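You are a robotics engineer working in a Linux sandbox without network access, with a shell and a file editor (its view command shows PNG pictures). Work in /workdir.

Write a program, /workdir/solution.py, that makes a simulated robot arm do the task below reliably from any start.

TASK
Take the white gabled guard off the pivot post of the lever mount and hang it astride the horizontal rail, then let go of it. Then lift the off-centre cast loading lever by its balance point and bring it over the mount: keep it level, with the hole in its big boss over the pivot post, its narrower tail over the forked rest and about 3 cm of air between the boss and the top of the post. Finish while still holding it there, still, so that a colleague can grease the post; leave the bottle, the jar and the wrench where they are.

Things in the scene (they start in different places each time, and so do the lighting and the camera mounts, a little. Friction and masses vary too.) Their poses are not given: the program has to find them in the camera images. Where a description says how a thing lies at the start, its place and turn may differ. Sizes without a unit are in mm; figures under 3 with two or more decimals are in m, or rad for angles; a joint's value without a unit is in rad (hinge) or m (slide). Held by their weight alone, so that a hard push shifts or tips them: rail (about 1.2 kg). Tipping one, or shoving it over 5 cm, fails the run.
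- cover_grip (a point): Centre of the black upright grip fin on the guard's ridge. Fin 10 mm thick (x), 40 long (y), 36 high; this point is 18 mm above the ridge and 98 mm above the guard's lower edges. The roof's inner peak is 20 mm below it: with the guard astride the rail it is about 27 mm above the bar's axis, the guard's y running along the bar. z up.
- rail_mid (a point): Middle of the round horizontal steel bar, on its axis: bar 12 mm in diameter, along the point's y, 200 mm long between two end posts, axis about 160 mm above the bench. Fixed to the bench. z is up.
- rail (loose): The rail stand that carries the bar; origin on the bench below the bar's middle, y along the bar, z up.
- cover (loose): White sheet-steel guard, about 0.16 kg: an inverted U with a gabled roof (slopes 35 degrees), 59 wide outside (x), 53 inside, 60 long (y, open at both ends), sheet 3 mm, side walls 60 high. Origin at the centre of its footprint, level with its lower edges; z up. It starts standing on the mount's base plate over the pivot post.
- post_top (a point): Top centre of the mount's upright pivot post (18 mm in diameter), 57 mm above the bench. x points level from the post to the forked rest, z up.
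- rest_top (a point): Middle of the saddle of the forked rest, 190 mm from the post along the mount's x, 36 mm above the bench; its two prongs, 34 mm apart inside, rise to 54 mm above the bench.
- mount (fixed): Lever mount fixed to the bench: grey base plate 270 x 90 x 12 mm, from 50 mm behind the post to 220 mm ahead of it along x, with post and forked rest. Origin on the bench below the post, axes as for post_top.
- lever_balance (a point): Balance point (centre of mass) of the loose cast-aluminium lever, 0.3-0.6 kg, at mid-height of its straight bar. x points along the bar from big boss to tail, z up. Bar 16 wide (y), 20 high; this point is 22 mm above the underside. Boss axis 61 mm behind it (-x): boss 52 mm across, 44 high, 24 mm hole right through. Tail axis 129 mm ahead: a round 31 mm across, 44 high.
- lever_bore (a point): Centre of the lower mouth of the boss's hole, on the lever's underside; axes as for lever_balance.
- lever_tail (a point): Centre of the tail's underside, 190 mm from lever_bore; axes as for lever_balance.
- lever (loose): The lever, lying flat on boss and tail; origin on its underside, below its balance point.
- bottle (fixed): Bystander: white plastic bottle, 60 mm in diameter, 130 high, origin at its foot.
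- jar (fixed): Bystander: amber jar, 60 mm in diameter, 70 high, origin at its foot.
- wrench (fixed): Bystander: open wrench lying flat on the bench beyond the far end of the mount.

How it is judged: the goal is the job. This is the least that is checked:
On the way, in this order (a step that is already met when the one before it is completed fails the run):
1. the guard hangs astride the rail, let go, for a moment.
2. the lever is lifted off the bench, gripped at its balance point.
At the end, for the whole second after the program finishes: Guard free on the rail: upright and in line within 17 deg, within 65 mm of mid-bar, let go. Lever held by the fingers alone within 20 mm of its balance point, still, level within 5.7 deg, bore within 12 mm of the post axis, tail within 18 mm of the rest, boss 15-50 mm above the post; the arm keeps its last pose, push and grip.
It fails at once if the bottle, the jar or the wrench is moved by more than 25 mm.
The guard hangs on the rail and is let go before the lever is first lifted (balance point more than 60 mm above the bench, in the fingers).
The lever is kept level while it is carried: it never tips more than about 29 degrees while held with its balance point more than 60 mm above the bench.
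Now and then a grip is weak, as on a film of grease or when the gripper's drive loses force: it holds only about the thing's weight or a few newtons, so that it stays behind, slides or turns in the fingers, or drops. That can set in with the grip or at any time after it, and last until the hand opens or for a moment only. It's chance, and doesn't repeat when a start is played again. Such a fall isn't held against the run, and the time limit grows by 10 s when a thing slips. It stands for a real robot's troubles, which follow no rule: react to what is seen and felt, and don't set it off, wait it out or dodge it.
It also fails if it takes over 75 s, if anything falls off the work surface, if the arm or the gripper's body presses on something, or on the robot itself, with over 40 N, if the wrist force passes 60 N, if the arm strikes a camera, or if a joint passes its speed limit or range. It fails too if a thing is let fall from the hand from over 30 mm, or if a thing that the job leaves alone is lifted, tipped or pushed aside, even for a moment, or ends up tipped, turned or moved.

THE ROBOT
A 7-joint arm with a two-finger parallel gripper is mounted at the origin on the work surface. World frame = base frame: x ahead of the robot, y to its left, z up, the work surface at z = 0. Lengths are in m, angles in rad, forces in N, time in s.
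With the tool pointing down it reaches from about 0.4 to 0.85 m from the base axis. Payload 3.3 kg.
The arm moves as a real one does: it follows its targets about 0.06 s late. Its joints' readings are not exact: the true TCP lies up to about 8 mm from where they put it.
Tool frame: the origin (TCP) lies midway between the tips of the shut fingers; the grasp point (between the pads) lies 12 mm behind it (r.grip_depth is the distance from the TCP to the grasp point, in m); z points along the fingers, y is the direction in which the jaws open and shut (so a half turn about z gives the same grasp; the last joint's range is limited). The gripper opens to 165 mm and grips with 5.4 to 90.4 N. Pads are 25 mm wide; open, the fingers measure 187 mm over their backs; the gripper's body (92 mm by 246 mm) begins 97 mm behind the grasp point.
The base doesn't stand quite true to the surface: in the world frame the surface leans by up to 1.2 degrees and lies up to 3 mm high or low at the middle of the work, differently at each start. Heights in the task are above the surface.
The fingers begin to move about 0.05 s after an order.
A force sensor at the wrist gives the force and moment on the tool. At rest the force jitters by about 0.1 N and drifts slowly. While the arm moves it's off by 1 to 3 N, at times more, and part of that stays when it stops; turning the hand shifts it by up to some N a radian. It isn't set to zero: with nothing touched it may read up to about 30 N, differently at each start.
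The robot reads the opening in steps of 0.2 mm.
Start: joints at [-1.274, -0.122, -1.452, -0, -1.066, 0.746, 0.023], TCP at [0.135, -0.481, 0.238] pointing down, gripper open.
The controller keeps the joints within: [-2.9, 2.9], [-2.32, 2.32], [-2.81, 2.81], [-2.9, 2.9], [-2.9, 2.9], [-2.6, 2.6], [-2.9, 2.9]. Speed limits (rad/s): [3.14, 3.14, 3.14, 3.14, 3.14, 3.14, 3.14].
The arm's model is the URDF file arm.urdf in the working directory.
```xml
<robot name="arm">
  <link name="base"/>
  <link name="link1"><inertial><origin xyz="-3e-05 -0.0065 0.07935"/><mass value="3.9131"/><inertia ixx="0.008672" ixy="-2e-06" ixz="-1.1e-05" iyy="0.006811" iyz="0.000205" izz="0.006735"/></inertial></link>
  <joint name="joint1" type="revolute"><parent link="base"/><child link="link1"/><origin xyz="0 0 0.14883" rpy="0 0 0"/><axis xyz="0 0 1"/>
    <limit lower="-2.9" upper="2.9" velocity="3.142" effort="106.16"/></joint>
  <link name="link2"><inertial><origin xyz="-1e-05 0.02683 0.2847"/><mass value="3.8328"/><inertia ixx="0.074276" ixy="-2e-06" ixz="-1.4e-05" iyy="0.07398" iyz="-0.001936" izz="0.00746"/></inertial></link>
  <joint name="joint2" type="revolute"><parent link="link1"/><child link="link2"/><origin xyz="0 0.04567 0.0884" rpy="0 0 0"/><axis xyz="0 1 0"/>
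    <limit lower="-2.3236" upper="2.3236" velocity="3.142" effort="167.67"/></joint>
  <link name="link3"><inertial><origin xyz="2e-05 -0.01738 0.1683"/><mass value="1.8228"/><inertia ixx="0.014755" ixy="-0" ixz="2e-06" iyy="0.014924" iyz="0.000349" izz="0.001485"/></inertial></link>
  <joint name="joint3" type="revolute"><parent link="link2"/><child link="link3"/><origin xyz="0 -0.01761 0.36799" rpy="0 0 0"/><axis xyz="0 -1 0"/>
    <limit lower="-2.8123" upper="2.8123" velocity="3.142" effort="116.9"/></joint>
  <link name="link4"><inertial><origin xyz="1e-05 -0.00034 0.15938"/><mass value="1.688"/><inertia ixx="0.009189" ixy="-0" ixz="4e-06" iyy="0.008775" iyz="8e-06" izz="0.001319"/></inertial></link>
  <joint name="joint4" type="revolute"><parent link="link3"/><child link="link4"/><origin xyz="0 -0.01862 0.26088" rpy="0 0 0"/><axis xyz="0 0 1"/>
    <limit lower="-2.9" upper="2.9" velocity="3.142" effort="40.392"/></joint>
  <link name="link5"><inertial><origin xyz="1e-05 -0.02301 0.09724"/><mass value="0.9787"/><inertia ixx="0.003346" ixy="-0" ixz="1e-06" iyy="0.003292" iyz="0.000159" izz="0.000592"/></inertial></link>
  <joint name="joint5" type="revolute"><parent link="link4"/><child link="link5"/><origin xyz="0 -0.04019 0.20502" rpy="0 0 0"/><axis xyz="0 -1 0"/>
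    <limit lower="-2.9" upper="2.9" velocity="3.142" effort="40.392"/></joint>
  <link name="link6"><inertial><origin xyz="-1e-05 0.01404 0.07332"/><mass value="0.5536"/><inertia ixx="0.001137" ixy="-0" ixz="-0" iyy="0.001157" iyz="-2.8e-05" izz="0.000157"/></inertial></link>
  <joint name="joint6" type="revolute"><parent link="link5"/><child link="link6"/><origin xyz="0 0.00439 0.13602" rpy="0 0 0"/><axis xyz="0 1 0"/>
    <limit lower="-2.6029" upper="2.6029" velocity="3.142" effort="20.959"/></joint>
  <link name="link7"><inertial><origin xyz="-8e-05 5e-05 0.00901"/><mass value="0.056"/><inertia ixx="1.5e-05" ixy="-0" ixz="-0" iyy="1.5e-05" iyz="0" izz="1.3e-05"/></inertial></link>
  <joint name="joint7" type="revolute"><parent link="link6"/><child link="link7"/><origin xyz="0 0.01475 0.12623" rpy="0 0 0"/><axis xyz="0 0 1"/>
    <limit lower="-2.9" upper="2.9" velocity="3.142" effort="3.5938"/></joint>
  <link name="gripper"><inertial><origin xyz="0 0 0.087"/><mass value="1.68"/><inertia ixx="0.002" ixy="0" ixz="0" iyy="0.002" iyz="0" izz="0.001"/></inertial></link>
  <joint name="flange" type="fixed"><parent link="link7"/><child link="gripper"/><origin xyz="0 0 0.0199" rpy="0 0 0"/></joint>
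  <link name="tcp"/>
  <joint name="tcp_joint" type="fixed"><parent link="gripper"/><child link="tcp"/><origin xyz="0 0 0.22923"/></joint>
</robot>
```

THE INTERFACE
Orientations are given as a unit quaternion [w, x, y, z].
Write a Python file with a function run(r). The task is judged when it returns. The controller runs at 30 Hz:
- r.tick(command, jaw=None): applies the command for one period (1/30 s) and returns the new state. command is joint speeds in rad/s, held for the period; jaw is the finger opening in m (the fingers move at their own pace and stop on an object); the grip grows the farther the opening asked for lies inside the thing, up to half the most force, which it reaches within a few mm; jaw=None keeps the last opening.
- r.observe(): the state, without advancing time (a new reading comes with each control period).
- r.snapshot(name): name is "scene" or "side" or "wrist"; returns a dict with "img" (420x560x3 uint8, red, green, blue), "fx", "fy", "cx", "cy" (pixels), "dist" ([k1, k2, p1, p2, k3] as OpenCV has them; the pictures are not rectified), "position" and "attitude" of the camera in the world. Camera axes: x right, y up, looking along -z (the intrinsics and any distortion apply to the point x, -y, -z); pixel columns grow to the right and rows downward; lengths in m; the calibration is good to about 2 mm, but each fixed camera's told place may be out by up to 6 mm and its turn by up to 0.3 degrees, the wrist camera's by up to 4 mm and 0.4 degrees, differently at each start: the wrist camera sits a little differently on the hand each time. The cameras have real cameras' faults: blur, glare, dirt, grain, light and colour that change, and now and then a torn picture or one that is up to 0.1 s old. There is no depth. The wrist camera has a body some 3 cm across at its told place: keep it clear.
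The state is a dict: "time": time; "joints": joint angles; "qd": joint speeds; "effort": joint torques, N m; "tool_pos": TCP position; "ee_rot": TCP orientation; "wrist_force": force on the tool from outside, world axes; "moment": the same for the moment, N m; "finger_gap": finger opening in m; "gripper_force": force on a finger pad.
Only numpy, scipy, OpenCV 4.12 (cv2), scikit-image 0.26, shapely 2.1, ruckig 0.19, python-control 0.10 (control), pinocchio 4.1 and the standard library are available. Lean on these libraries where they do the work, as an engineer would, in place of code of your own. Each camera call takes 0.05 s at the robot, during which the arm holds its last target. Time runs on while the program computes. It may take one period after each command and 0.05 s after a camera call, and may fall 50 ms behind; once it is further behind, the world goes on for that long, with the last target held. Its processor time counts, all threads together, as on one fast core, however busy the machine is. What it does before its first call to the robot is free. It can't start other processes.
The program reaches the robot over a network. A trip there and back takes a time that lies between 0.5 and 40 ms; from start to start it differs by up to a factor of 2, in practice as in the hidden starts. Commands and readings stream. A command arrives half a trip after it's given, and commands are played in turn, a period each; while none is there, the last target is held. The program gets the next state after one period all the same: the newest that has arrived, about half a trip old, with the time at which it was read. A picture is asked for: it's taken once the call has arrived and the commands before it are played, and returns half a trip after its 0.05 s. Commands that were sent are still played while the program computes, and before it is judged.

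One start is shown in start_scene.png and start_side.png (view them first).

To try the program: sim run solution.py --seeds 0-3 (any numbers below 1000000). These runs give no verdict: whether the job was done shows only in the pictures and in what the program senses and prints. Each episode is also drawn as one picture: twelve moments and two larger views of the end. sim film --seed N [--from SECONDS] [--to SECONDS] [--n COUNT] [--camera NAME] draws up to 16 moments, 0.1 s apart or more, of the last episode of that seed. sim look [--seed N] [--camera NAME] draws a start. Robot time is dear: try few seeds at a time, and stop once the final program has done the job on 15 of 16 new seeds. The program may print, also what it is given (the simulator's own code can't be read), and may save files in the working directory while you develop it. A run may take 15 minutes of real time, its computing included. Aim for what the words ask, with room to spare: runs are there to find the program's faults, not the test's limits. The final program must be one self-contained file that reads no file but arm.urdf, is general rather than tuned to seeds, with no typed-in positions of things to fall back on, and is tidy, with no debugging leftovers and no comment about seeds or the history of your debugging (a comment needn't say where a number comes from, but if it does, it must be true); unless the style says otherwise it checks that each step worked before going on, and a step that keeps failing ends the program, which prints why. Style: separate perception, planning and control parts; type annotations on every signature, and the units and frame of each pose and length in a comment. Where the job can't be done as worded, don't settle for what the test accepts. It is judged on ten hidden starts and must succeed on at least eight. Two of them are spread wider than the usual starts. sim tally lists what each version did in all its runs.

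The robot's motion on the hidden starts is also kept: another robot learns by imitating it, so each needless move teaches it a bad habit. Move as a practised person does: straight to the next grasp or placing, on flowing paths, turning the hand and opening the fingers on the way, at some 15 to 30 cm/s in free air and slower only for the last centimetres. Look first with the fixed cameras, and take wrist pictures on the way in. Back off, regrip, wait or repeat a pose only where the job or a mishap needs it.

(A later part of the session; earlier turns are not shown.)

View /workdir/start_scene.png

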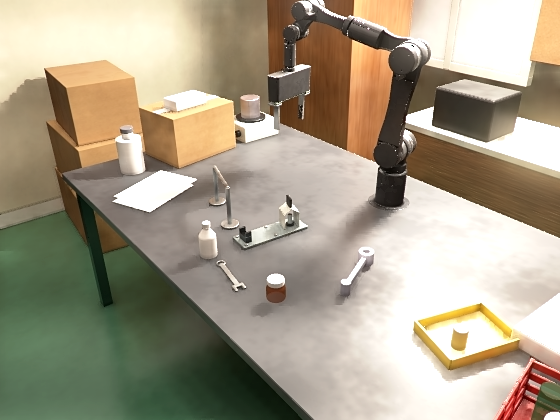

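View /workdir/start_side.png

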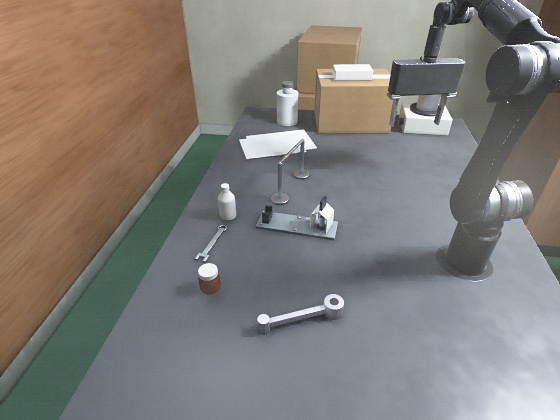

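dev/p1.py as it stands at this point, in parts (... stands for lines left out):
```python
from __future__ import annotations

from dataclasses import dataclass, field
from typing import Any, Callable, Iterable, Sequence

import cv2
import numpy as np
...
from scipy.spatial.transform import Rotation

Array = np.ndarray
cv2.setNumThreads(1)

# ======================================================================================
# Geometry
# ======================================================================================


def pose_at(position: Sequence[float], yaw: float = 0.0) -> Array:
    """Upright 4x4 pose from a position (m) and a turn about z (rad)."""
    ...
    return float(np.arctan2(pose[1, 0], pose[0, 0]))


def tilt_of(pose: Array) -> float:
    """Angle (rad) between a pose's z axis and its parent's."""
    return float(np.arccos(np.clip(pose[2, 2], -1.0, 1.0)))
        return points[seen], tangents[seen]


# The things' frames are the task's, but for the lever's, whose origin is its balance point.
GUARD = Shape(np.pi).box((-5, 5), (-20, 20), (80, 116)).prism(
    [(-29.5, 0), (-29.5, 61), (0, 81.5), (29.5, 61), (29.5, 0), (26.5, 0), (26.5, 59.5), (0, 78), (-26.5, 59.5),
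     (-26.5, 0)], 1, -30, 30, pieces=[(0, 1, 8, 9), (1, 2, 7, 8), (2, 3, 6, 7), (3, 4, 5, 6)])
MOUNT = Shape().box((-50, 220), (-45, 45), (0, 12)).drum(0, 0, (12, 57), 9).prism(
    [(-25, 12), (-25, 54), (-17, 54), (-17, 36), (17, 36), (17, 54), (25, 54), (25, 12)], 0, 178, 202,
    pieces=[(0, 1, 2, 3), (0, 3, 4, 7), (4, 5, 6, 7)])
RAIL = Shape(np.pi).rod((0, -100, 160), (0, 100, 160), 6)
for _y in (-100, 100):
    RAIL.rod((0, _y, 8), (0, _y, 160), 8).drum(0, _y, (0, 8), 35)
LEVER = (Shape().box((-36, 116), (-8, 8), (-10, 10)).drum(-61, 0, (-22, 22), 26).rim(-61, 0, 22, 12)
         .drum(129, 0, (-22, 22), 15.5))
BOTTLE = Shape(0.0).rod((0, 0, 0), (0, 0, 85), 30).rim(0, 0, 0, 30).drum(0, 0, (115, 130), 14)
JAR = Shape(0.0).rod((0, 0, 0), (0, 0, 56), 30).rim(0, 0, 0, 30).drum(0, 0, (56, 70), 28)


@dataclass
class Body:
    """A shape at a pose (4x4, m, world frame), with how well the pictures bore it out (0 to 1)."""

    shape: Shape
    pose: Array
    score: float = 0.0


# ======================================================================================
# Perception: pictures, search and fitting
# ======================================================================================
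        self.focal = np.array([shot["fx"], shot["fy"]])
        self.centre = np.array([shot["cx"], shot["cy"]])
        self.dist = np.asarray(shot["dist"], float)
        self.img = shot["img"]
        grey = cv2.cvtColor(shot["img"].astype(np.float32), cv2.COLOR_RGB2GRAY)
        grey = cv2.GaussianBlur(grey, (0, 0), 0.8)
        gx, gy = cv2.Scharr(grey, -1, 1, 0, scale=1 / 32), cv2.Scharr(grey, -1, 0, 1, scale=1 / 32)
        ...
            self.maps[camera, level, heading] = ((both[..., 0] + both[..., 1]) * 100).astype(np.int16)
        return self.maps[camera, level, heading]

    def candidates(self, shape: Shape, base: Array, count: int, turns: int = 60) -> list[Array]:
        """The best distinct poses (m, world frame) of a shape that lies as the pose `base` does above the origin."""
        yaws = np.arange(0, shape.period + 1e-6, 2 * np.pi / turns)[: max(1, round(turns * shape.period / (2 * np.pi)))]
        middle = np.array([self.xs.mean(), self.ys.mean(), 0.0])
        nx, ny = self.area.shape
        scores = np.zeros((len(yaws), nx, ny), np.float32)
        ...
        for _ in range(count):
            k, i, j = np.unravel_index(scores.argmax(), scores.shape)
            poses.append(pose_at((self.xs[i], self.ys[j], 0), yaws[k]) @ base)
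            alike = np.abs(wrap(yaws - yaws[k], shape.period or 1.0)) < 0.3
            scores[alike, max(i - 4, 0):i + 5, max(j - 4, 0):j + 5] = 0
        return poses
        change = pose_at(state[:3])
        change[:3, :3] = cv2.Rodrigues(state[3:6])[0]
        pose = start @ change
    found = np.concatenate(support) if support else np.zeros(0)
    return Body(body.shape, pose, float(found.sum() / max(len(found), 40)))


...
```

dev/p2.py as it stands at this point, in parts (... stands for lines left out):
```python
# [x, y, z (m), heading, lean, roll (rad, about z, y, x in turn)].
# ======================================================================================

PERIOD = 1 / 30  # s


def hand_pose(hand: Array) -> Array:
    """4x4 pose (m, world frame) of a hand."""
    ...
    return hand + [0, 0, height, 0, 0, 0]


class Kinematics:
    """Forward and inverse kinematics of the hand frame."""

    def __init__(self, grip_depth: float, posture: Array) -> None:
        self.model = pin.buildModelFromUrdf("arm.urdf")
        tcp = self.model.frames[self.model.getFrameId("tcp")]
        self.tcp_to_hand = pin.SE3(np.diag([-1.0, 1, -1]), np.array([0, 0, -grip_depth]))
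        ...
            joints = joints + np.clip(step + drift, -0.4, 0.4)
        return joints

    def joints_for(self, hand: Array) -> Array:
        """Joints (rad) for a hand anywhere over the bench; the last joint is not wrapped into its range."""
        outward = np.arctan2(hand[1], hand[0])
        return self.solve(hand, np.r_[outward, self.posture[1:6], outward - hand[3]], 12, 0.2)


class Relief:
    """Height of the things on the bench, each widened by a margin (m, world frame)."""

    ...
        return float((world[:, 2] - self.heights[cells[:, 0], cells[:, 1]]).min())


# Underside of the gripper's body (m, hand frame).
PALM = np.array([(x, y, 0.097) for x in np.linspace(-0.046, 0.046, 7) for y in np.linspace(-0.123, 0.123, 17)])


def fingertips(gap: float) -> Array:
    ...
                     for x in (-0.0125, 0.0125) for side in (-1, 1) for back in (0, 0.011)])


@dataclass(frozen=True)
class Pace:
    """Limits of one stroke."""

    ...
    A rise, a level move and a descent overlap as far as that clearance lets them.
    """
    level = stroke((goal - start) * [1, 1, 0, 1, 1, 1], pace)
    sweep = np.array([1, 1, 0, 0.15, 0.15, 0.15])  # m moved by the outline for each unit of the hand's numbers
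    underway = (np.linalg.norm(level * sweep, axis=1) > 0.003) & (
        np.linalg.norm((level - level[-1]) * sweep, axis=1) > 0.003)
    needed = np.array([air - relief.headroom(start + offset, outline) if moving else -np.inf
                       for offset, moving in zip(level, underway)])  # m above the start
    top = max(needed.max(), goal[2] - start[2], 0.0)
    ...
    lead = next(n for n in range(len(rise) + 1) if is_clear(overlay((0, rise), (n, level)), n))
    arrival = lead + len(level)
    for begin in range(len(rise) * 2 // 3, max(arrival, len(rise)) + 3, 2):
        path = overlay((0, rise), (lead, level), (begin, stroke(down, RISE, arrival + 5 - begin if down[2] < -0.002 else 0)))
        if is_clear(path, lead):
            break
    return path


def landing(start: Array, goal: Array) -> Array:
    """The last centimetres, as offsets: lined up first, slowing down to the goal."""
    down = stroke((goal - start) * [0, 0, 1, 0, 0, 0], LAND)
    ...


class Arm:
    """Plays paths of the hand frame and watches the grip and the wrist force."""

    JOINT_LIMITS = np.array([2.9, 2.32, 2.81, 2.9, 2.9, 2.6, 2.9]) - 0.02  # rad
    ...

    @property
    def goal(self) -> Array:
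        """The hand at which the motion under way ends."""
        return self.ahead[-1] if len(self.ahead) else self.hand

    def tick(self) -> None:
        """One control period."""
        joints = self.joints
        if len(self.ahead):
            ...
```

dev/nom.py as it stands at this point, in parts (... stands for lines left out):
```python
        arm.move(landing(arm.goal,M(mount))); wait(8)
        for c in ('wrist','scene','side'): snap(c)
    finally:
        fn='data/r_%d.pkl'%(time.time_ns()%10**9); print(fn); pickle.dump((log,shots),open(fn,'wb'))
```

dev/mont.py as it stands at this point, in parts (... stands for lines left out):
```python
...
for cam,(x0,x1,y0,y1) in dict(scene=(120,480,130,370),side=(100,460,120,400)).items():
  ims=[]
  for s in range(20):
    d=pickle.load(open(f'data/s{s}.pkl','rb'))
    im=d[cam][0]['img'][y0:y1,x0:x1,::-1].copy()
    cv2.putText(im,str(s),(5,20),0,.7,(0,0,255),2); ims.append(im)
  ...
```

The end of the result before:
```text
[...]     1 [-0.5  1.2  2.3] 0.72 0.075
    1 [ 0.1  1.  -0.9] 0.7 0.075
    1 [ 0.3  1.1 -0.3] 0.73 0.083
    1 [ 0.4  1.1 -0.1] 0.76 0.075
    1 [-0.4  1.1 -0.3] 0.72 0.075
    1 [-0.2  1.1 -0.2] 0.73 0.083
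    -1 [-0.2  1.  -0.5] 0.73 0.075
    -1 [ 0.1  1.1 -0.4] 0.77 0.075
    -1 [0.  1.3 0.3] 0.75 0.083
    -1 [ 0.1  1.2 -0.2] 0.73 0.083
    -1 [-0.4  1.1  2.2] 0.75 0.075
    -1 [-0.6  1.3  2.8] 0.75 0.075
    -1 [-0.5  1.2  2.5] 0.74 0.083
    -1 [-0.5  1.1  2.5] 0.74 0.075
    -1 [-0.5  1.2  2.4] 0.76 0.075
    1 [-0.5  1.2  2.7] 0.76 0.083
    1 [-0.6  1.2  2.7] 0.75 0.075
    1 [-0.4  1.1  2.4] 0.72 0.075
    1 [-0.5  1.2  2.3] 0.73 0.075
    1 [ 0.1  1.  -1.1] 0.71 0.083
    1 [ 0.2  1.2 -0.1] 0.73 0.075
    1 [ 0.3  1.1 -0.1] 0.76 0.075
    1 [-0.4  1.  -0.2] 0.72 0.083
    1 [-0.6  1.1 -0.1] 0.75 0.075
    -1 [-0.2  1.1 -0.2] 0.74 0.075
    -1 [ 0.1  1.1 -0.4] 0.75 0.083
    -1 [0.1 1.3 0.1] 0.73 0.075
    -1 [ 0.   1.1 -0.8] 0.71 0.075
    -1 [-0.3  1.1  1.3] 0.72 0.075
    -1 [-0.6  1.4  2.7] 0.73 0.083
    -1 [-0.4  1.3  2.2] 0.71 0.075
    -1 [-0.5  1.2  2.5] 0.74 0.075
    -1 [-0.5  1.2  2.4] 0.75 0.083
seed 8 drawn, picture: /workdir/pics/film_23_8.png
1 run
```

```bash
cd /workdir; python3 - <<'E'
s=open('dev/p1.py').read()
def rep(a,b):
    global s
    assert s.count(a)==1,(s.count(a),a); s=s.replace(a,b)
s='''"""Hang the guard on the rail, then hold the lever level over its mount.

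Parts: geometry, perception (edge models fitted to the pictures), planning, control, and the job itself.
Lengths are in m and angles in rad unless marked; a pose is a 4x4 matrix; the world frame is the robot's base frame.
"""

'''+s
rep("from dataclasses import dataclass, field\n","from dataclasses import dataclass\nfrom itertools import product\n")
a=s.index("# The things' frames");b=s.index("@dataclass\nclass Body")
s=s[:a]+'''# The things' frames are the task's, but for the lever's, whose origin is its balance point.
# Sizes that the task does not give were measured in the pictures.
GUARD = Shape(np.pi).box((-5, 5), (-20, 20), (80, 116)).prism(
    [(-29.5, 0), (-29.5, 61), (0, 81.5), (29.5, 61), (29.5, 0), (26.5, 0), (26.5, 59.5), (0, 78), (-26.5, 59.5),
     (-26.5, 0)], 1, -30, 30, pieces=[(0, 1, 8, 9), (1, 2, 7, 8), (2, 3, 6, 7), (3, 4, 5, 6)])
MOUNT = (Shape().box((-50, 220), (-45, 45), (0, 12)).drum(0, 0, (12, 22), 15).drum(0, 0, (22, 57), 9)
         .prism([(-25, 12), (-25, 54), (-17, 54), (-17, 36), (17, 36), (17, 54), (25, 54), (25, 12)], 0, 178, 202,
                pieces=[(0, 1, 2, 3), (0, 3, 4, 7), (4, 5, 6, 7)])
         .rim(85, -34, 16, 6).rim(85, 34, 16, 6).rim(208, -34, 16, 6).rim(208, 34, 16, 6))
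RAIL = (Shape(np.pi).rod((0, -100, 160), (0, 100, 160), 6)
        .rod((0, -100, 6), (0, -100, 160), 8).drum(0, -100, (0, 6), 34.5)
        .rod((0, 100, 6), (0, 100, 160), 8).drum(0, 100, (0, 6), 34.5))
LEVER = (Shape().box((-36, 116), (-8, 8), (-10, 10)).drum(-61, 0, (-22, 22), 26).rim(-61, 0, 22, 12)
         .drum(129, 0, (-22, 22), 15.5))
BOTTLE = (Shape(0.0).rod((0, 0, 0), (0, 0, 85), 30).rim(0, 0, 0, 30).drum(0, 0, (118, 130), 13)
          .solid([(x * r, y * r, z) for x in (-1, 1) for y in (-1, 1) for r, z in ((21, 85), (9, 110))]))
JAR = Shape(0.0).rod((0, 0, 0), (0, 0, 56), 30).rim(0, 0, 0, 30).drum(0, 0, (56, 70), 27)

# Parts of the robot that hide things, in the hand frame (see the planning part), with room to spare.
FINGER = Shape().box((-17, 17), (-12, 12), (-16, 97))
GRIPPER = Shape().box((-50, 50), (-127, 127), (92, 200)).rod((0, 0, 200), (0, 0, 520), 50)
# The part of the wrist picture (px) taken up by the gripper's body and the bracket on it.
WRIST_BLIND = np.array([(115, 180), (276, 180), (276, 300), (560, 300), (560, 420), (0, 420), (0, 300), (115, 290)])


'''+s[b:]
rep('''    score: float = 0.0
''','''    score: float = 0.0
    shifts: Array | None = None  # px: how far each picture's edges lay from where its told camera pose puts them
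''')
rep('''        self.img = shot["img"]\n''','')
rep('''    found = np.concatenate(support) if support else np.zeros(0)
    return Body(body.shape, pose, float(found.sum() / max(len(found), 40)))''','''    found = np.concatenate(support) if support else np.zeros(0)
    return Body(body.shape, pose, float(found.sum() / max(len(found), 40)), state[6:].reshape(-1, 2))''')
rep('''    def candidates(self, shape: Shape, base: Array, count: int, turns: int = 60) -> list[Array]:
        """The best distinct poses (m, world frame) of a shape that lies as the pose `base` does above the origin."""
        yaws = np.arange(0, shape.period + 1e-6, 2 * np.pi / turns)[: max(1, round(turns * shape.period / (2 * np.pi)))]
''','''    def candidates(self, shape: Shape, base: Array, count: int) -> list[Array]:
        """The best distinct poses (m, world frame) of a shape that lies as the pose `base` does above the origin."""
        period = shape.period if tilt_of(base) < 0.01 else 2 * np.pi
        yaws = self.TURN * np.arange(max(1, round(period / self.TURN)))
''')
rep("shape.period or 1.0)) < 0.3","period or 1.0)) < 0.3")
rep("    PAD = 40","    TURN = np.pi / 30  # rad: step of the headings tried\n    PAD = 40")
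rep('''def tilt_of(''','''def tipped(pitch: float = 0.0, roll: float = 0.0) -> Array:
    """4x4 pose turned about y and then about its own x (rad)."""
    pose = np.eye(4)
    pose[:3, :3] = pin.rpy.rpyToMatrix(roll, pitch, 0.0)
    return pose


def apart(a: Array, b: Array) -> float:
    """Level distance (m) between two poses with the same parent frame."""
    return float(np.linalg.norm(a[:2, 3] - b[:2, 3]))


def tilt_of(''')
s+='''

SURE = 0.38  # least score of a body that is really there

# Spreads for `fit`: x, y, z (m), then about x, y, z (rad), in the thing's own frame.
STANDING = (0.02, 0.02, 0.004, 0.01, 0.01, 0.1)  # just found on the bench
FALLEN = (0.02, 0.02, 0.015, 0.12, 0.12, 0.12)  # just found after a fall
KNOWN = (0.01, 0.01, 0.005, 0.012, 0.012, 0.05)  # seen before by another camera
GRIPPED = (0.004, 0.004, 0.005, 0.01, 0.01, 0.01)  # in the fingers
PINNED = (1e-5,) * 6


def best(bodies: Iterable[Body]) -> Body:
    """The body that the pictures bear out best."""
    return max(bodies, key=lambda body: body.score)


def resting(shape: Shape, attitude: Array, floor: float = 0.0) -> Array:
    """Pose (m, above the world's origin) of a shape in the given attitude whose lowest point is at height `floor`."""
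    return pose_at((0, 0, floor - apply(attitude, shape.points)[:, 2].min())) @ attitude


# How a thing may lie after a fall, likeliest first.
GUARD_RESTS = [resting(GUARD, tipped(pitch, roll), floor) for pitch, roll, floor in (
    (0, 0, 0.012), (0, 0, 0), (np.pi / 2, 0, 0), (0, np.pi / 2, 0), (2.0, 0, 0), (0, 0, 0.089),
    (np.pi / 2, 0, 0.012), (0, np.pi / 2, 0.012), (2.0, 0, 0.012))]
LEVER_RESTS = [resting(LEVER, tipped(pitch), floor) for pitch, floor in (
    (0, 0), (0.07, 0), (-0.07, 0), (0, 0.012), (0.2, 0), (-0.2, 0), (0, 0.03), (0.2, 0.012), (-0.2, 0.012))]


@dataclass
class Scene:
    """Where the things are believed to be (world frame)."""

    mount: Body
    guard: Body
    rail: Body
    lever: Body
    bottle: Body
    jar: Body

    def without(self, *shapes: Shape) -> list[Body]:
        """All the bodies but those of the given shapes."""
        return [body for body in vars(self).values() if body.shape not in shapes]


def survey(views: Sequence[View]) -> Scene:
    """Find all the things, as they stand at the start, in the fixed cameras' pictures."""
    search = BenchSearch(views)

    def found(shape: Shape, floor: float = 0.0, others: Sequence[Body] = ()) -> list[Body]:
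        poses = search.candidates(shape, resting(shape, np.eye(4), floor), 4)
        return [fit(Body(shape, pose), views, STANDING, others) for pose in poses]

    # The guard stands over the mount's post; the bottle and the jar look alike but cannot be in one place.
    mount, guard = max(product(found(MOUNT), found(GUARD, 0.012)),
                       key=lambda two: two[0].score + two[1].score + (apart(two[0].pose, two[1].pose) < 0.035))
    bottle, jar = max(product(found(BOTTLE), found(JAR)),
                      key=lambda two: two[0].score + two[1].score + (apart(two[0].pose, two[1].pose) > 0.05))
    rail = best(found(RAIL, others=[mount, guard, bottle, jar]))
    lever = best(found(LEVER, others=[mount, guard, bottle, jar, rail]))
    return Scene(mount, guard, rail, lever, bottle, jar)


def find_fallen(body: Body, rests: Sequence[Array], views: Sequence[View], others: Sequence[Body]) -> Body:
    """Find a thing that slipped from the fingers, trying the ways it may lie until one is beyond doubt."""
    search = BenchSearch(views)
    winner = fit(body, views, KNOWN, others)
    for rest in rests:
        if winner.score > 0.56:
            break
        winner = best([winner] + [fit(Body(body.shape, pose), views, FALLEN, others)
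                                  for pose in search.candidates(body.shape, rest, 3)])
    return winner


def register(views: Sequence[View], landmark: Body, others: Sequence[Body]) -> None:
    """Shift the pictures so that a body with a well-known pose appears where it should."""
    for view in views:
        view.slack = 10.0
        view.centre = view.centre + fit(landmark, [view], PINNED, others, reach=7).shifts[0]
        view.slack = 0.5


def hand_parts(pose: Array, gap: float) -> list[Body]:
    """The gripper and its fingers, for a hand frame's pose (m, world frame) and an opening (m)."""
    return [Body(GRIPPER, pose)] + [Body(FINGER, pose @ pose_at((0, side * (gap / 2 + 0.008), 0))) for side in (-1, 1)]
'''
p=open('dev/p2.py').read()
s+=p[:p.index("def landing(")]
rep('''# Underside of the gripper's body (m, hand frame).
PALM = np.array([(x, y, 0.097) for x in np.linspace(-0.046, 0.046, 7) for y in np.linspace(-0.123, 0.123, 17)])
''','''# Underside of the gripper's body, the bracket on it and the wrist camera (m, hand frame).
PALM = np.array([*product(np.linspace(-0.046, 0.046, 7), np.linspace(-0.123, 0.123, 17), [0.097]),
                 *product([0.062], [-0.015, 0.015], [0.1]), *product([0.095], [-0.035, 0.0], [0.18])])
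''')
rep('''        path = overlay((0, rise), (lead, level), (begin, stroke(down, RISE, arrival + 5 - begin if down[2] < -0.002 else 0)))
''','''        descent = stroke(down, RISE, arrival + 3 - begin if down[2] < -0.002 else 0)
        path = overlay((0, rise), (lead, level), (begin, descent))
''')
rep('''class Kinematics:
    """Forward and inverse kinematics of the hand frame."""
''','''class Kinematics:
    """Forward and inverse kinematics of the hand frame."""

    LIMITS = np.array([2.9, 2.32, 2.81, 2.9, 2.9, 2.6, 2.9]) - 0.03  # rad
''')
a=s.index("    def joints_for(");b=s.index("class Relief")
s=s[:a]+'''    def shortfall(self, hand: Array) -> float:
        """How far (rad) a hand's heading overruns the last joint's range; infinite if the arm can't reach it."""
        outward = np.arctan2(hand[1], hand[0])
        joints = np.r_[outward, self.posture[1:6], outward - hand[3]]
        for share in (0.0, 0.35, 0.7, 1.0):
            joints = self.solve(hand * [1, 1, 1, 1, share, share], joints, 4, 0.1)
        missed = np.abs(self.forward(joints) - hand_pose(hand)).max() > 0.003
        wrist = np.array([self.data.oMi[n].translation for n in (5, 6, 7)])  # m, world frame
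        cramped = np.hypot(wrist[:, 0], wrist[:, 1]).min() < 0.2 or wrist[:, 2].min() < 0.12
        if missed or cramped or (np.abs(joints[:6]) > self.LIMITS[:6] - 0.2).any():
            return np.inf
        return float(np.clip(joints[6], 0.02 - self.LIMITS[6], self.LIMITS[6] - 0.02) - joints[6])

    def hand_at(self, pose: Array, near: Array | None = None) -> Array:
        """The hand at a pose (m, world frame), turned back as far as the last joint's range demands.

        With `near`, the heading is taken on the same turn as that hand's.
        """
        hand = hand_from(pose)
        if near is not None:
            hand[3] = near[3] + wrap(hand[3] - near[3])
        shortfall = self.shortfall(hand)
        if abs(shortfall) > 0.4:
            raise Mishap("the place is out of the arm's reach")
        return hand - [0, 0, 0, shortfall, 0, 0]


'''+s[b:]
rep('''cv2.setNumThreads(1)
''','''cv2.setNumThreads(1)


class Mishap(Exception):
    """A step did not work; the message says why."""

''')
s+=open('/dev/stdin').read() if False else ''
open('solution.py','w').write(s)
E
cat >> solution.py <<'E'
def landing(start: Array, goal: Array, axis: Array) -> Array:
    """The last centimetres along a unit axis (world frame), as offsets: lined up first, slowing down to the goal."""
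    along = np.r_[axis * ((goal - start)[:3] @ axis), 0, 0, 0]
    inward = stroke(along, LAND)
    return overlay((0, inward), (0, stroke(goal - start - along, CARRY, len(inward) // 2)))


@dataclass(frozen=True)
class Grasp:
    """One way to hold a thing."""

    hold: Array  # pose of the hand frame in the thing's frame (m)
    width: float  # m between the pads
    cost: float  # how awkward it is, as rad of turning

    @property
    def opening(self) -> float:
        """Opening (m) for the approach."""
        return self.width + 0.044


# Upright where possible; leaning to keep the gripper's body off a neighbour, or to right a fallen guard.
GUARD_GRASPS = [Grasp(pose_at((0, 0, 0.104 if lean else 0.1), quarter * np.pi / 2) @ tipped(lean),
                      0.01 if quarter % 2 else 0.04, 6 * abs(lean) + (0 if quarter % 2 else 6))
                for lean in (0, 0.4, -0.4, 0.8, -0.8, 1.1, -1.1) for quarter in range(4)]
LEVER_GRASPS = [Grasp(pose_at((0, 0, 0.004 if lean else 0.002), turn) @ tipped(lean), 0.016, 10 * abs(lean) + turn)
                for lean in (0, 0.17, -0.17, 0.33, -0.33, 0.5, -0.5) for turn in (0, np.pi)]


def choose_grasp(kinematics: Kinematics, start: Array, thing: Body, grasps: Sequence[Grasp], targets: Sequence[Array],
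                 others: Sequence[Body], onward: float | None) -> tuple[Grasp, Array]:
    """The grasp and the target pose (m, world frame) that take a thing there with the least turning of the hand.

    `start` is the hand now and `onward` the heading (rad, world frame) that it will need afterwards, if any.
    """
    wide, tight = Relief(others, 0.012), Relief(others, 0.0)
    options = []
    for grasp, target in product(grasps, targets):
        tilts = tilt_of(thing.pose @ grasp.hold), tilt_of(target @ grasp.hold)
        pick, place = hand_from(thing.pose @ grasp.hold), hand_from(target @ grasp.hold)
        if max(tilts) < 1.25 and max(abs(pick[5]), abs(place[5])) < 0.6:
            turning = np.abs(np.diff([start[3], pick[3], place[3], place[3] if onward is None else onward])).sum()
            options.append((grasp.cost + turning + 4 * tilts[0] ** 2, grasp, target, pick, place))
    choice, lowest = None, np.inf
    for cost, grasp, target, pick, place in sorted(options, key=lambda option: option[0]):
        if cost >= lowest:
            break
        room = min(wide.headroom(pick, PALM), wide.headroom(place, PALM))
        finger_room = tight.headroom(pick, fingertips(grasp.opening))
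        skew = abs(kinematics.shortfall(pick))  # the closing jaws turn the thing by this much
        if room < 0 or finger_room < -0.006 or skew > 0.32:
            continue
        if kinematics.shortfall(place - [0, 0, 0, 0.05, 0, 0]) or kinematics.shortfall(place + [0, 0, 0, 0.05, 0, 0]):
            continue
        cost += 40 * skew + 1000 * max(0.0, 0.01 - room) + 500 * max(0.0, -finger_room)
        if cost < lowest:
            choice, lowest = (grasp, target), cost
    if choice is None:
        raise Mishap("no grasp is both within reach and clear of the other things")
    return choice


def hanging_poses(rail: Body) -> list[Array]:
    """The guard's two poses (m, world frame) astride the middle of the rail."""
    origin = apply(rail.pose, (0, 0, 0.16)) - (0, 0, 0.071)
    return [pose_at(origin, yaw_of(rail.pose) + turn) for turn in (0, np.pi)]


def presenting_pose(mount: Body) -> Array:
    """The lever's pose (m, world frame): level, its bore 30 mm above the post and its tail over the rest."""
    return pose_at(apply(mount.pose, (0, 0, 0.057)), yaw_of(mount.pose)) @ pose_at((0.061, 0, 0.03 + 0.022))


def free_spot(hand: Array, pick: Array, points: Array, scene: Scene) -> Array:
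    """The nearest hand, on the way back to the hand `pick`, that lays the lever's points (m, hand frame) on bare bench."""
    wrench_side = Body(Shape().box((220, 500), (-250, 250), (0, 40)), scene.mount.pose)
    relief = Relief(scene.without(LEVER) + [wrench_side], 0.02)
    for share in np.linspace(0, 1, 12):
        spot = hand + share * (pick - hand)
        spot[2] = pick[2]
        if relief.headroom(spot, points) > relief.headroom(pick, points) - 0.001 > -0.01 and relief.headroom(spot, PALM) > 0:
            return spot
    return pick


# ======================================================================================
# Control
# ======================================================================================


class Dropped(Mishap):
    """The fingers have shut on nothing."""


class WeakGrip(Mishap):
    """The thing is still between the fingers, but no longer held well."""


class Knock(Mishap):
    """The hand has run into something."""


class Arm:
    """Plays paths of the hand frame and watches the grip and the wrist force."""

    JOINT_SPEED = 2.6  # rad/s
    FIRM = 36.0  # N on a pad: the least of a sound grip

    def __init__(self, robot: Any) -> None:
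        self.robot = robot
        self.state = robot.observe()
        self.joints = np.array(self.state["joints"], float)  # rad, as commanded
        self.kinematics = Kinematics(robot.grip_depth, self.joints.copy())
        self.hand = hand_from(self.kinematics.forward(self.joints))  # as commanded
        self.ahead = np.zeros((0, 6))  # hands still to be commanded, one a period
        self.jaw = float(self.state["finger_gap"])  # m, as commanded
        self.held = 0.0  # m: width of what is in the fingers
        self.forces = [np.array(self.state["wrist_force"])] * 8  # N, world axes, latest last

    @property
    def goal(self) -> Array:
        """The hand at which the motion under way ends."""
        return self.ahead[-1] if len(self.ahead) else self.hand

    def sensed_pose(self) -> Array:
        """Pose of the hand frame (m, world frame) by the joints' readings."""
        return self.kinematics.forward(np.array(self.robot.observe()["joints"]))

    def force(self, periods: int) -> Array:
        """Mean wrist force (N, world axes, not zeroed) over the last periods."""
        return np.mean(self.forces[-periods:], axis=0)

    def tick(self) -> None:
        """One control period."""
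        joints = self.joints
        if len(self.ahead):
            travel = np.linalg.norm(self.ahead[0, :3] - self.hand[:3])
            self.hand, self.ahead = self.ahead[0], self.ahead[1:]
            joints = self.kinematics.solve(self.hand, joints, 3, 2 * travel)
        step = np.clip(joints, -Kinematics.LIMITS, Kinematics.LIMITS) - self.joints
        step /= max(1.0, np.abs(step).max() / (self.JOINT_SPEED * PERIOD))
        self.joints = self.joints + step
        self.state = self.robot.tick(step / PERIOD, jaw=self.jaw)
        self.forces = self.forces[1:] + [np.array(self.state["wrist_force"])]

    def check_grip(self, firm: bool) -> None:
        """Raise if the thing has left the fingers or, with `firm`, if they have lost force."""
        if self.held and self.state["finger_gap"] < self.held - 0.004:
            self.held = 0.0
            raise Dropped("it slipped out of the fingers")
        if self.held and firm and self.state["gripper_force"] < self.FIRM:
            raise WeakGrip(f"the grip fell to {self.state['gripper_force']:.0f} N")

    def move(self, path: Array, spare: float = 0.0, limit: float = 22.0, firm: bool = False) -> None:
        """Add a path of offsets to what is left of the last one, and play it to `spare` (m) from its end.

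        Stops and raises if the grip fails or the wrist force changes by `limit` (N).
        """
        self.ahead = self.hand + overlay((0, self.ahead - self.hand), (0, path))
        unloaded = self.force(6)
        while len(self.ahead) and np.linalg.norm((self.goal - self.hand) * SWEEP) >= spare:
            before = self.hand
            self.tick()
            if np.linalg.norm(self.force(2) - unloaded) > limit:
                self.ahead = self.hand + np.outer(np.arange(1, 6), before - self.hand)
                self.finish()
                raise Knock("the hand met something on its way")
            try:
                self.check_grip(firm)
            except Mishap:
                self.brake()
                raise

    def finish(self) -> None:
        """Play what is left of the path."""
        while len(self.ahead):
            self.tick()

    def brake(self) -> None:
        """Come smoothly to rest along the path."""
        course = np.vstack([self.hand, self.ahead])
        times = np.cumsum(np.linspace(1, 0, 8)[1:-1])
        self.ahead = np.stack([np.interp(times, np.arange(len(course)), column) for column in course.T], axis=1)
        self.finish()

    def confirm_grip(self, width: float) -> None:
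        """Wait for the closing fingers to press on something `width` (m) thick."""
        self.finish()
        for _ in range(25):
            if self.state["gripper_force"] > 3.0 and abs(self.state["finger_gap"] - width) < 0.002:
                self.held = width
                self.tick()
                return
            self.tick()
        raise Mishap(f"the fingers shut to {1000 * self.state['finger_gap']:.0f} mm, not {1000 * width:.0f} mm")

    def release(self, opening: float) -> None:
        """Open the fingers (m) and wait until they are clear of what they held."""
        self.jaw, self.held = opening, 0.0
        for _ in range(30):
            if self.state["finger_gap"] > opening - 0.02:
                return
            self.tick()
        raise Mishap("the fingers do not open")

    def seat(self, across: Array, depth: float) -> None:
        """Feel down by at most `depth` (m) until the load is borne, yielding along the unit vector `across` (world)."""
        unloaded, lowest = self.force(8), self.goal[2] - depth
        for _ in range(40):
            push = self.force(2) - unloaded
            sideways = push @ across
            borne = push[2] > 2.5
            if (borne and abs(sideways) < 0.3 * push[2]) or self.hand[2] < lowest:
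                break
            step = across * np.clip(0.0002 * sideways, -0.0004, 0.0004) * (push[2] > 1.5)
            step[2] = 0.0 if borne else -0.0005
            self.ahead = self.hand + overlay((0, self.ahead - self.hand), (0, np.r_[step, 0, 0, 0][None]))
            self.tick()
            self.check_grip(firm=False)
        self.ahead = self.ahead[:0]


# ======================================================================================
# The job
# ======================================================================================

UP = np.array([0.0, 0.0, 1.0])
ON_THE_WAY = 0.004  # m short of a path's end at which the wrist picture is taken
ATTEMPTS = 5


class Job:
    """The steps of the task, each one checked, and the way back from a mishap."""

    def __init__(self, robot: Any) -> None:
        self.robot = robot
        self.arm = Arm(robot)
        self.scene = self.look_around()
        self.in_hand = np.eye(4)  # pose of the held thing in the hand frame (m)
        self.lever_lifted = False

    def fixed_views(self) -> list[View]:
        """Pictures from both fixed cameras."""
        return [View(self.robot.snapshot(name), 1.5) for name in ("scene", "side")]

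    def wrist_view(self) -> View:
        """A picture from the wrist camera."""
        return View(self.robot.snapshot("wrist"), 0.3, [WRIST_BLIND])

    def hand_parts(self) -> list[Body]:
        """The gripper and its fingers as they are now."""
        return hand_parts(self.arm.sensed_pose(), self.arm.state["finger_gap"])

    def held(self, shape: Shape) -> Body:
        """The thing in the fingers, where it is believed to be now."""
        return Body(shape, self.arm.sensed_pose() @ self.in_hand)

    def look_around(self) -> Scene:
        """Find everything with the fixed cameras."""
        for _ in range(ATTEMPTS):
            scene = survey(self.fixed_views())
            missing = [name for name in ("mount", "guard", "rail", "lever") if getattr(scene, name).score < SURE]
            if not missing and apart(scene.mount.pose, scene.guard.pose) < 0.035:
                return scene
        raise Mishap(f"cannot find the {', '.join(missing) or 'guard on the mount'}")

    def look_closely(self, body: Body, others: Sequence[Body]) -> tuple[Body, View]:
        """Correct a body's pose with the wrist camera."""
        for _ in range(3):
            view = self.wrist_view()
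            seen = fit(body, [view], KNOWN, [*others, *self.hand_parts()[1:]], reach=20)
            if seen.score > SURE:
                return seen, view
            self.arm.finish()
        raise Mishap("the wrist camera does not show what it should")

    def look_in_hand(self, shape: Shape, view: View) -> None:
        """Correct the held thing's pose in the hand from a wrist picture, if that shows it well."""
        seen = fit(self.held(shape), [view], GRIPPED, self.hand_parts()[1:], reach=12)
        if seen.score > SURE:
            self.in_hand = inverse(self.arm.sensed_pose()) @ seen.pose

    def pick(self, thing: Body, grasp: Grasp) -> None:
        """Go to a thing, look at it on the way in, and start to shut the fingers on it."""
        arm, pose = self.arm, thing.pose @ grasp.hold
        arm.jaw = grasp.opening
        hand = arm.kinematics.hand_at(pose)
        if np.linalg.norm((hand - arm.goal) * SWEEP) > 0.03:
            hover = hand + np.r_[0.07 * pose[:3, 2], 0, 0, 0]
            outline = np.vstack([PALM, fingertips(grasp.opening)])
            arm.move(transfer(arm.goal, hover, Relief(self.scene.without(), 0.02), outline, TRAVEL, 0.02), ON_THE_WAY)
        thing.pose = self.look_closely(thing, self.scene.without(thing.shape))[0].pose
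        pose = thing.pose @ grasp.hold
        arm.move(landing(arm.goal, arm.kinematics.hand_at(pose, arm.goal), pose[:3, 2]), 0.002, limit=9.0)
        arm.jaw = 0.0
        arm.finish()
        self.in_hand = inverse(grasp.hold)

    def carry(self, shape: Shape, target: Array, above: float, spare: float, firm: bool) -> None:
        """Take the held thing to `spare` (m) short of the point `above` (m) over its target pose (world frame)."""
        arm = self.arm
        outline = np.vstack([PALM, fingertips(arm.held), apply(self.in_hand, shape.points[::3])])
        hover = raised(arm.kinematics.hand_at(target @ inverse(self.in_hand)), above)
        arm.move(transfer(arm.goal, hover, Relief(self.scene.without(shape), 0.024), outline, CARRY, 0.028), spare,
                 firm=firm)

    def put_down(self, thing: Body, spot: Array, opening: float) -> None:
        """Lower the held thing with the hand at `spot` and open the fingers (m)."""
        arm = self.arm
        if np.linalg.norm((spot - arm.goal) * SWEEP * [1, 1, 0, 1, 1, 1]) > 0.01:
            outline = np.vstack([PALM, apply(self.in_hand, thing.shape.points[::3])])
            relief = Relief(self.scene.without(thing.shape), 0.016)
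            arm.move(transfer(arm.goal, raised(spot, 0.025), relief, outline, CARRY, 0.02), 0.015)
        try:
            arm.move(landing(arm.goal, spot, UP), limit=9.0)
        except Knock:
            pass  # it has reached the bench
        thing.pose = self.held(thing.shape).pose
        arm.release(opening)

    def find_again(self, thing: Body, rests: Sequence[Array], opening: float) -> None:
        """Open the fingers (m), draw back if they are in the cameras' way, and look for a lost thing."""
        arm = self.arm
        arm.release(opening)
        headroom = Relief(self.scene.without(), 0.02).headroom(arm.goal, fingertips(opening))
        arm.move(stroke(raised(np.zeros(6), float(np.clip(0.03 - headroom, 0.0, 0.06))), RISE))
        for _ in range(3):
            seen = find_fallen(thing, rests, self.fixed_views(), self.scene.without(thing.shape) + self.hand_parts())
            if seen.score > SURE:
                thing.pose = seen.pose
                return
        raise Mishap("it is nowhere to be seen")

    def guard_hangs(self, guard: Body) -> bool:
        """Whether a guard, as seen, is upright astride the rail near its middle."""
        on_rail = inverse(self.scene.rail.pose) @ guard.pose
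        bar = apply(on_rail, (0, 0, 0.071)) - (0, 0, 0.16)  # m, rail's frame: where the guard wants the bar's axis
        return bool(guard.score > SURE and tilt_of(on_rail) < 0.24 and abs(wrap(yaw_of(on_rail), np.pi)) < 0.24
                    and np.hypot(bar[0], bar[2]) < 0.016 and abs(bar[1]) < 0.05)

    def look_at_rail(self) -> bool:
        """Whether the fixed cameras show the guard hanging as it should."""
        scene = self.scene
        for _ in range(3):
            views, hand = self.fixed_views(), self.hand_parts()
            register(views, scene.rail, [scene.guard, *hand])
            seen = best(fit(Body(GUARD, scene.guard.pose @ pose_at((0, 0, 0.071)) @ tipped(swing) @ pose_at((0, 0, -0.071))),
                            views, (0.01, 0.01, 0.004, 0.02, 0.15, 0.05), [scene.rail, *hand]) for swing in (0, 0.25, -0.25))
            if self.guard_hangs(seen):
                scene.guard.pose = seen.pose
                return True
        return False

    def hang_guard(self) -> None:
        """One try at taking the guard from where it is and leaving it astride the rail."""
        arm, scene = self.arm, self.scene
        grasp, target = choose_grasp(arm.kinematics, arm.goal, scene.guard, GUARD_GRASPS, hanging_poses(scene.rail),
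                                     scene.without(GUARD), hand_from(scene.lever.pose)[3])
        self.pick(scene.guard, grasp)
        arm.confirm_grip(grasp.width)
        pick = arm.goal
        try:
            self.carry(GUARD, target, 0.106, ON_THE_WAY, firm=True)
        except WeakGrip:
            if np.linalg.norm((arm.goal - pick)[:2]) < 0.01:
                self.put_down(scene.guard, pick, grasp.opening)
                raise
            self.carry(GUARD, target, 0.106, ON_THE_WAY, firm=False)  # the rail is the nearest place to leave it
        scene.rail, view = self.look_closely(scene.rail, [self.held(GUARD)])
        self.look_in_hand(GUARD, view)
        target = max(hanging_poses(scene.rail), key=lambda pose: pose[:3, 0] @ target[:3, 0])
        hand = arm.kinematics.hand_at(target @ inverse(self.in_hand), arm.goal)
        arm.move(landing(arm.goal, raised(hand, 0.004), UP), 0.002, limit=8.0)
        arm.seat(target[:3, 0], 0.011)
        scene.guard.pose = self.held(GUARD).pose
        arm.release(grasp.opening)
        if not self.look_at_rail():
            raise Mishap("it does not hang upright on the rail")

    def look_at_lever(self) -> tuple[Body, Body]:
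        """The mount and the held lever, as all three cameras show them."""
        scene = self.scene
        for _ in range(3):
            lever, hand = self.held(LEVER), self.hand_parts()
            mount, close = self.look_closely(scene.mount, [lever])
            views, others = self.fixed_views(), [scene.rail, scene.guard, *hand]
            register(views, mount, [lever, *others])
            for pitches in ((0.0,), (0.0, 0.1, -0.1, 0.2, -0.2, 0.35, -0.35)):
                seen = best(fit(Body(LEVER, lever.pose @ tipped(pitch)), [close, *views],
                                (0.005, 0.003, 0.008, 0.02, 0.05, 0.02), others) for pitch in pitches)
                if seen.score > 0.5:
                    break
            if seen.score > SURE:
                return mount, seen
        raise WeakGrip("it is not where it should be in the fingers")

    def present_lever(self) -> None:
        """One try at taking the lever from where it is and holding it over the mount."""
        arm, scene = self.arm, self.scene
        grasp, target = choose_grasp(arm.kinematics, arm.goal, scene.lever, LEVER_GRASPS, [presenting_pose(scene.mount)],
                                     scene.without(LEVER), None)
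        self.pick(scene.lever, grasp)
        arm.confirm_grip(grasp.width)
        pick = arm.goal
        try:
            self.carry(LEVER, target, 0.025, ON_THE_WAY, firm=True)
            scene.mount, view = self.look_closely(scene.mount, [self.held(LEVER)])
            self.look_in_hand(LEVER, view)
            self.hold_over_mount(grasp)
        except Mishap:
            if arm.held:
                spot = free_spot(arm.goal, pick, apply(inverse(grasp.hold), LEVER.points[::3]), scene)
                self.put_down(scene.lever, spot, grasp.opening)
            raise

    def hold_over_mount(self, grasp: Grasp) -> None:
        """Bring the lever down to its place over the mount, and correct that until the cameras agree."""
        arm, scene = self.arm, self.scene
        for _ in range(ATTEMPTS):
            hand = arm.kinematics.hand_at(presenting_pose(scene.mount) @ inverse(self.in_hand), arm.goal)
            arm.move(landing(arm.goal, hand, UP), limit=9.0, firm=True)
            scene.mount, lever = self.look_at_lever()
            self.in_hand = inverse(arm.sensed_pose()) @ lever.pose
            arm.tick()
            arm.check_grip(firm=True)
            slip = grasp.hold @ self.in_hand  # the lever's pose (m) from where it was gripped
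            if np.linalg.norm(slip[:3, 3]) > 0.014 or tilt_of(slip) > 0.25:
                raise WeakGrip("it has slid or turned in the fingers")
            over = inverse(scene.mount.pose) @ lever.pose
            bore = apply(over, (-0.061, 0, -0.022)) - (0, 0, 0.057)  # m from the post's top, mount's frame
            tail = apply(over, (0.129, 0, -0.022)) - (0.19, 0, 0)
            if (np.hypot(*bore[:2]) < 0.005 and np.hypot(*tail[:2]) < 0.008 and abs(bore[2] - 0.03) < 0.007
                    and tilt_of(over) < 0.05):
                print(f"Holding the lever {1000 * bore[2]:.0f} mm above the post: bore {1000 * np.hypot(*bore[:2]):.1f} mm "
                      f"and tail {1000 * np.hypot(*tail[:2]):.1f} mm off, {np.degrees(tilt_of(over)):.1f} deg from level.")
                return
        raise Mishap("it will not settle over the post")

    def persist(self, name: str, step: Callable[[], None], thing: Body, rests: Sequence[Array]) -> None:
        """Try a step until it works, finding its thing again after each mishap."""
        for attempt in range(1, ATTEMPTS + 1):
            try:
                step()
                return
            except Mishap as mishap:
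                print(f"{self.arm.state['time']:.1f} s, {name}, try {attempt}: {mishap}")
                if attempt < ATTEMPTS and not isinstance(mishap, WeakGrip):
                    self.find_again(thing, rests, max(self.arm.jaw, 0.06))
        raise Mishap(f"{ATTEMPTS} tries with the {name} have failed")


def run(r: Any) -> None:
    """Do the job with the robot `r`, or print why it was given up."""
    try:
        job = Job(r)
        job.persist("guard", job.hang_guard, job.scene.guard, GUARD_RESTS)
        job.persist("lever", job.present_lever, job.scene.lever, LEVER_RESTS)
    except Mishap as mishap:
        print(f"Stopped: {mishap}.")
E
python3 - <<'E'
s=open('/workdir/solution.py').read()
s=s.replace('''    sweep = np.array([1, 1, 0, 0.15, 0.15, 0.15])  # m moved by the outline for each unit of the hand's numbers
    underway = (np.linalg.norm(level * sweep, axis=1) > 0.003) & (
        np.linalg.norm((level - level[-1]) * sweep, axis=1) > 0.003)
''','''    underway = np.minimum(*(np.linalg.norm((level - end) * SWEEP, axis=1) for end in (0, level[-1]))) > 0.003
''').replace('''PERIOD = 1 / 30  # s
''','''PERIOD = 1 / 30  # s
SWEEP = np.array([1, 1, 1, 0.15, 0.15, 0.15])  # m moved by the gripper's far corners for each unit of a hand's numbers
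''').replace("        self.lever_lifted = False\n","")
open('/workdir/solution.py','w').write(s)
E
cat > dev/tail.py <<'E'

# ---- development recorder ----
_run=run; _fit=fit; _V=View.__init__
def run(r):
    import pickle,time
    log=[];shots=[];fits=[];G=globals();ctx={}
    def vinit(self,shot,*a): _V(self,shot,*a); self.idx=len(shots)-1
    View.__init__=vinit
    def f(body,views,spread,others=(),reach=3):
        o=_fit(body,views,spread,others,reach)
        if spread is not STANDING:
            n=[k for k in('GUARD','MOUNT','RAIL','LEVER') if G[k] is body.shape][0]
            fits.append((n,[(v.idx,v.centre.copy()) for v in views],body.pose,o.pose,o.score,spread))
        return o
    G['fit']=f
    class W:
        grip_depth=r.grip_depth
        def observe(s): return r.observe()
        def tick(s,c,jaw=None):
            if 'FAULT' in G: jaw=FAULT(r.observe(),jaw,ctx)
            st=r.tick(c,jaw=jaw); log.append((st,st['joints'],jaw)); return st
        def snapshot(s,n):
            x=r.snapshot(n); shots.append((n,x,r.observe(),len(log))); return x
    try:
        _run(W())
        for c in('scene','side','wrist'): W().snapshot(c)
    finally:
        np.set_printoptions(precision=1,suppress=True,floatmode='fixed')
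        for n,vs,a,b,sc,sp in fits:
            if sp is PINNED or sp is FALLEN: continue
            d=inverse(a)@b
            if VERBOSE: print('  %5.1f %-5s %-16s %.2f'%(shots[vs[0][0]][2]['time'],n,'+'.join(shots[i][0] for i,_ in vs),sc),d[:3,3]*1000,np.degrees(cv2.Rodrigues(d[:3,:3])[0].ravel()),'tilt %.1f'%np.degrees(tilt_of(b)))
        fn='data/r_%d.pkl'%(time.time_ns()%10**9); print(fn); pickle.dump((log,shots,fits),open(fn,'wb'))
E
cat > dev/go.sh <<'E'
#!/bin/bash
# go.sh seeds verbose [faultfile]
cd /workdir; (cat solution.py; echo "VERBOSE=$2"; [ -n "$3" ] && cat $3; cat dev/tail.py) > dev/try.py; sim run dev/try.py --seeds $1 | cut -c1-220
E
chmod +x dev/go.sh
cat > dev/t4.py <<'E'
import sys,pickle,time;sys.path.insert(0,'.')
from solution import *
np.set_printoptions(precision=3,suppress=True,linewidth=170)
for s in range(20):
    d=pickle.load(open(f'data/s{s}.pkl','rb'));t=time.process_time()
    sc=survey([View(d[c][0],1.5) for c in('scene','side')]);t1=time.process_time()
    K=Kinematics(.0115,d['state']['joints']);h=hand_from(K.forward(d['state']['joints']))
    g,T=choose_grasp(K,h,sc.guard,GUARD_GRASPS,hanging_poses(sc.rail),sc.without(GUARD),hand_from(sc.lever.pose)[3]);t2=time.process_time()
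    hs=[h,hand_from(sc.guard.pose@g.hold),hand_from(T@g.hold)];sc.guard.pose=T
    g,T=choose_grasp(K,hs[-1],sc.lever,LEVER_GRASPS,[presenting_pose(sc.mount)],sc.without(LEVER),None);t3=time.process_time()
    hs+=[hand_from(sc.lever.pose@g.hold),hand_from(T@g.hold)]
    transfer(hs[2],raised(hs[3],.07),Relief(sc.without(),.02),PALM,TRAVEL,.02)
    print(s,np.array([b.score for b in sc.without()]),sc.jar.pose[:2,3],np.degrees(hs)[:,3].round(),'lean',hs[3][4].round(2),'skew %.2f'%K.shortfall(hs[3]),np.diff([t,t1,t2,t3,time.process_time()]))
E
OMP_NUM_THREADS=1 python3 dev/t4.py
```

```text
0 [0.547 0.58  0.518 0.632 0.626 0.677] [0.763 0.2  ] [-74.  85.  67. 124. -15.] lean -0.01 skew 0.00 [0.636 0.005 0.003 0.003]
1 [0.532 0.682 0.638 0.556 0.638 0.703] [0.777 0.168] [ -74.  -82.  -89. -160.   16.] lean -0.01 skew 0.00 [0.541 0.005 0.003 0.003]
2 [0.549 0.599 0.545 0.713 0.67  0.772] [0.747 0.172] [ -74. -125. -106.    2.  -13.] lean -0.01 skew 0.00 [0.519 0.005 0.003 0.003]
3 [0.539 0.604 0.57  0.673 0.629 0.719] [0.736 0.182] [-74.  76.  91. 134.   1.] lean 0.01 skew 0.00 [0.514 0.005 0.003 0.003]
4 [0.543 0.545 0.661 0.573 0.595 0.674] [0.76  0.203] [ -74. -118.  -91. -115.  -13.] lean -0.0 skew 0.00 [0.508 0.005 0.003 0.003]
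5 [0.495 0.522 0.513 0.582 0.618 0.672] [0.77  0.184] [ -74. -119. -102.  -56.   -7.] lean 0.01 skew 0.00 [0.512 0.004 0.003 0.003]
6 [0.568 0.624 0.698 0.651 0.507 0.722] [0.776 0.159] [ -74. -101.  -74.    1.   -4.] lean 0.0 skew 0.00 [0.534 0.005 0.003 0.003]
7 [0.518 0.648 0.757 0.586 0.597 0.74 ] [0.731 0.16 ] [-74. -82.  80. 137.  -9.] lean 0.16 skew 0.01 [0.588 0.005 0.006 0.004]
8 [0.59  0.644 0.672 0.751 0.58  0.732] [0.743 0.159] [ -74.  -88. -101.  -67.    9.] lean -0.0 skew 0.00 [0.676 0.006 0.003 0.004]
9 [0.492 0.615 0.525 0.633 0.611 0.742] [0.717 0.179] [ -74.  -64. -109. -110.    9.] lean -0.0 skew 0.00 [0.684 0.006 0.003 0.004]
10 [0.557 0.65  0.728 0.621 0.614 0.692] [0.782 0.191] [ -74.  -85.  -97. -105.  -10.] lean 0.0 skew 0.00 [0.709 0.007 0.005 0.005]
11 [0.57  0.633 0.702 0.505 0.647 0.735] [0.786 0.168] [ -74. -121.  -89.  -53.  -15.] lean -0.0 skew 0.00 [0.763 0.006 0.004 0.005]
12 [0.522 0.668 0.643 0.588 0.71  0.721] [0.785 0.211] [-74.  60.  92.  90.  -9.] lean 0.01 skew 0.00 [0.705 0.006 0.003 0.005]
13 [0.561 0.61  0.689 0.574 0.687 0.768] [0.788 0.222] [ -74. -120.  -76.  -25.  173.] lean 0.33 skew 0.00 [0.751 0.006 0.015 0.004]
14 [0.473 0.556 0.69  0.579 0.578 0.672] [0.787 0.169] [ -74.  -71. -110. -103.   11.] lean 0.5 skew 0.00 [0.753 0.006 0.007 0.004]
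15 [0.568 0.605 0.668 0.551 0.683 0.768] [0.741 0.198] [ -74. -111.  -74. -153.  -15.] lean 0.01 skew 0.00 [0.729 0.006 0.003 0.004]
16 [0.491 0.601 0.645 0.482 0.636 0.675] [0.772 0.188] [ -74.  -81.  -80. -170.   -6.] lean -0.0 skew 0.00 [0.657 0.005 0.003 0.004]
17 [0.565 0.575 0.637 0.541 0.546 0.694] [0.751 0.191] [-74. -87. -85.  -6.  -4.] lean 0.0 skew 0.00 [0.663 0.007 0.004 0.004]
18 [0.518 0.598 0.703 0.544 0.648 0.717] [0.76  0.187] [ -74. -100.  -79.   45.  -14.] lean -0.01 skew 0.00 [0.725 0.006 0.003 0.004]
19 [0.569 0.597 0.754 0.625 0.69  0.736] [0.744 0.145] [ -74. -102.  -93. -125.  -14.] lean 0.01 skew 0.00 [0.699 0.005 0.003 0.004]
```

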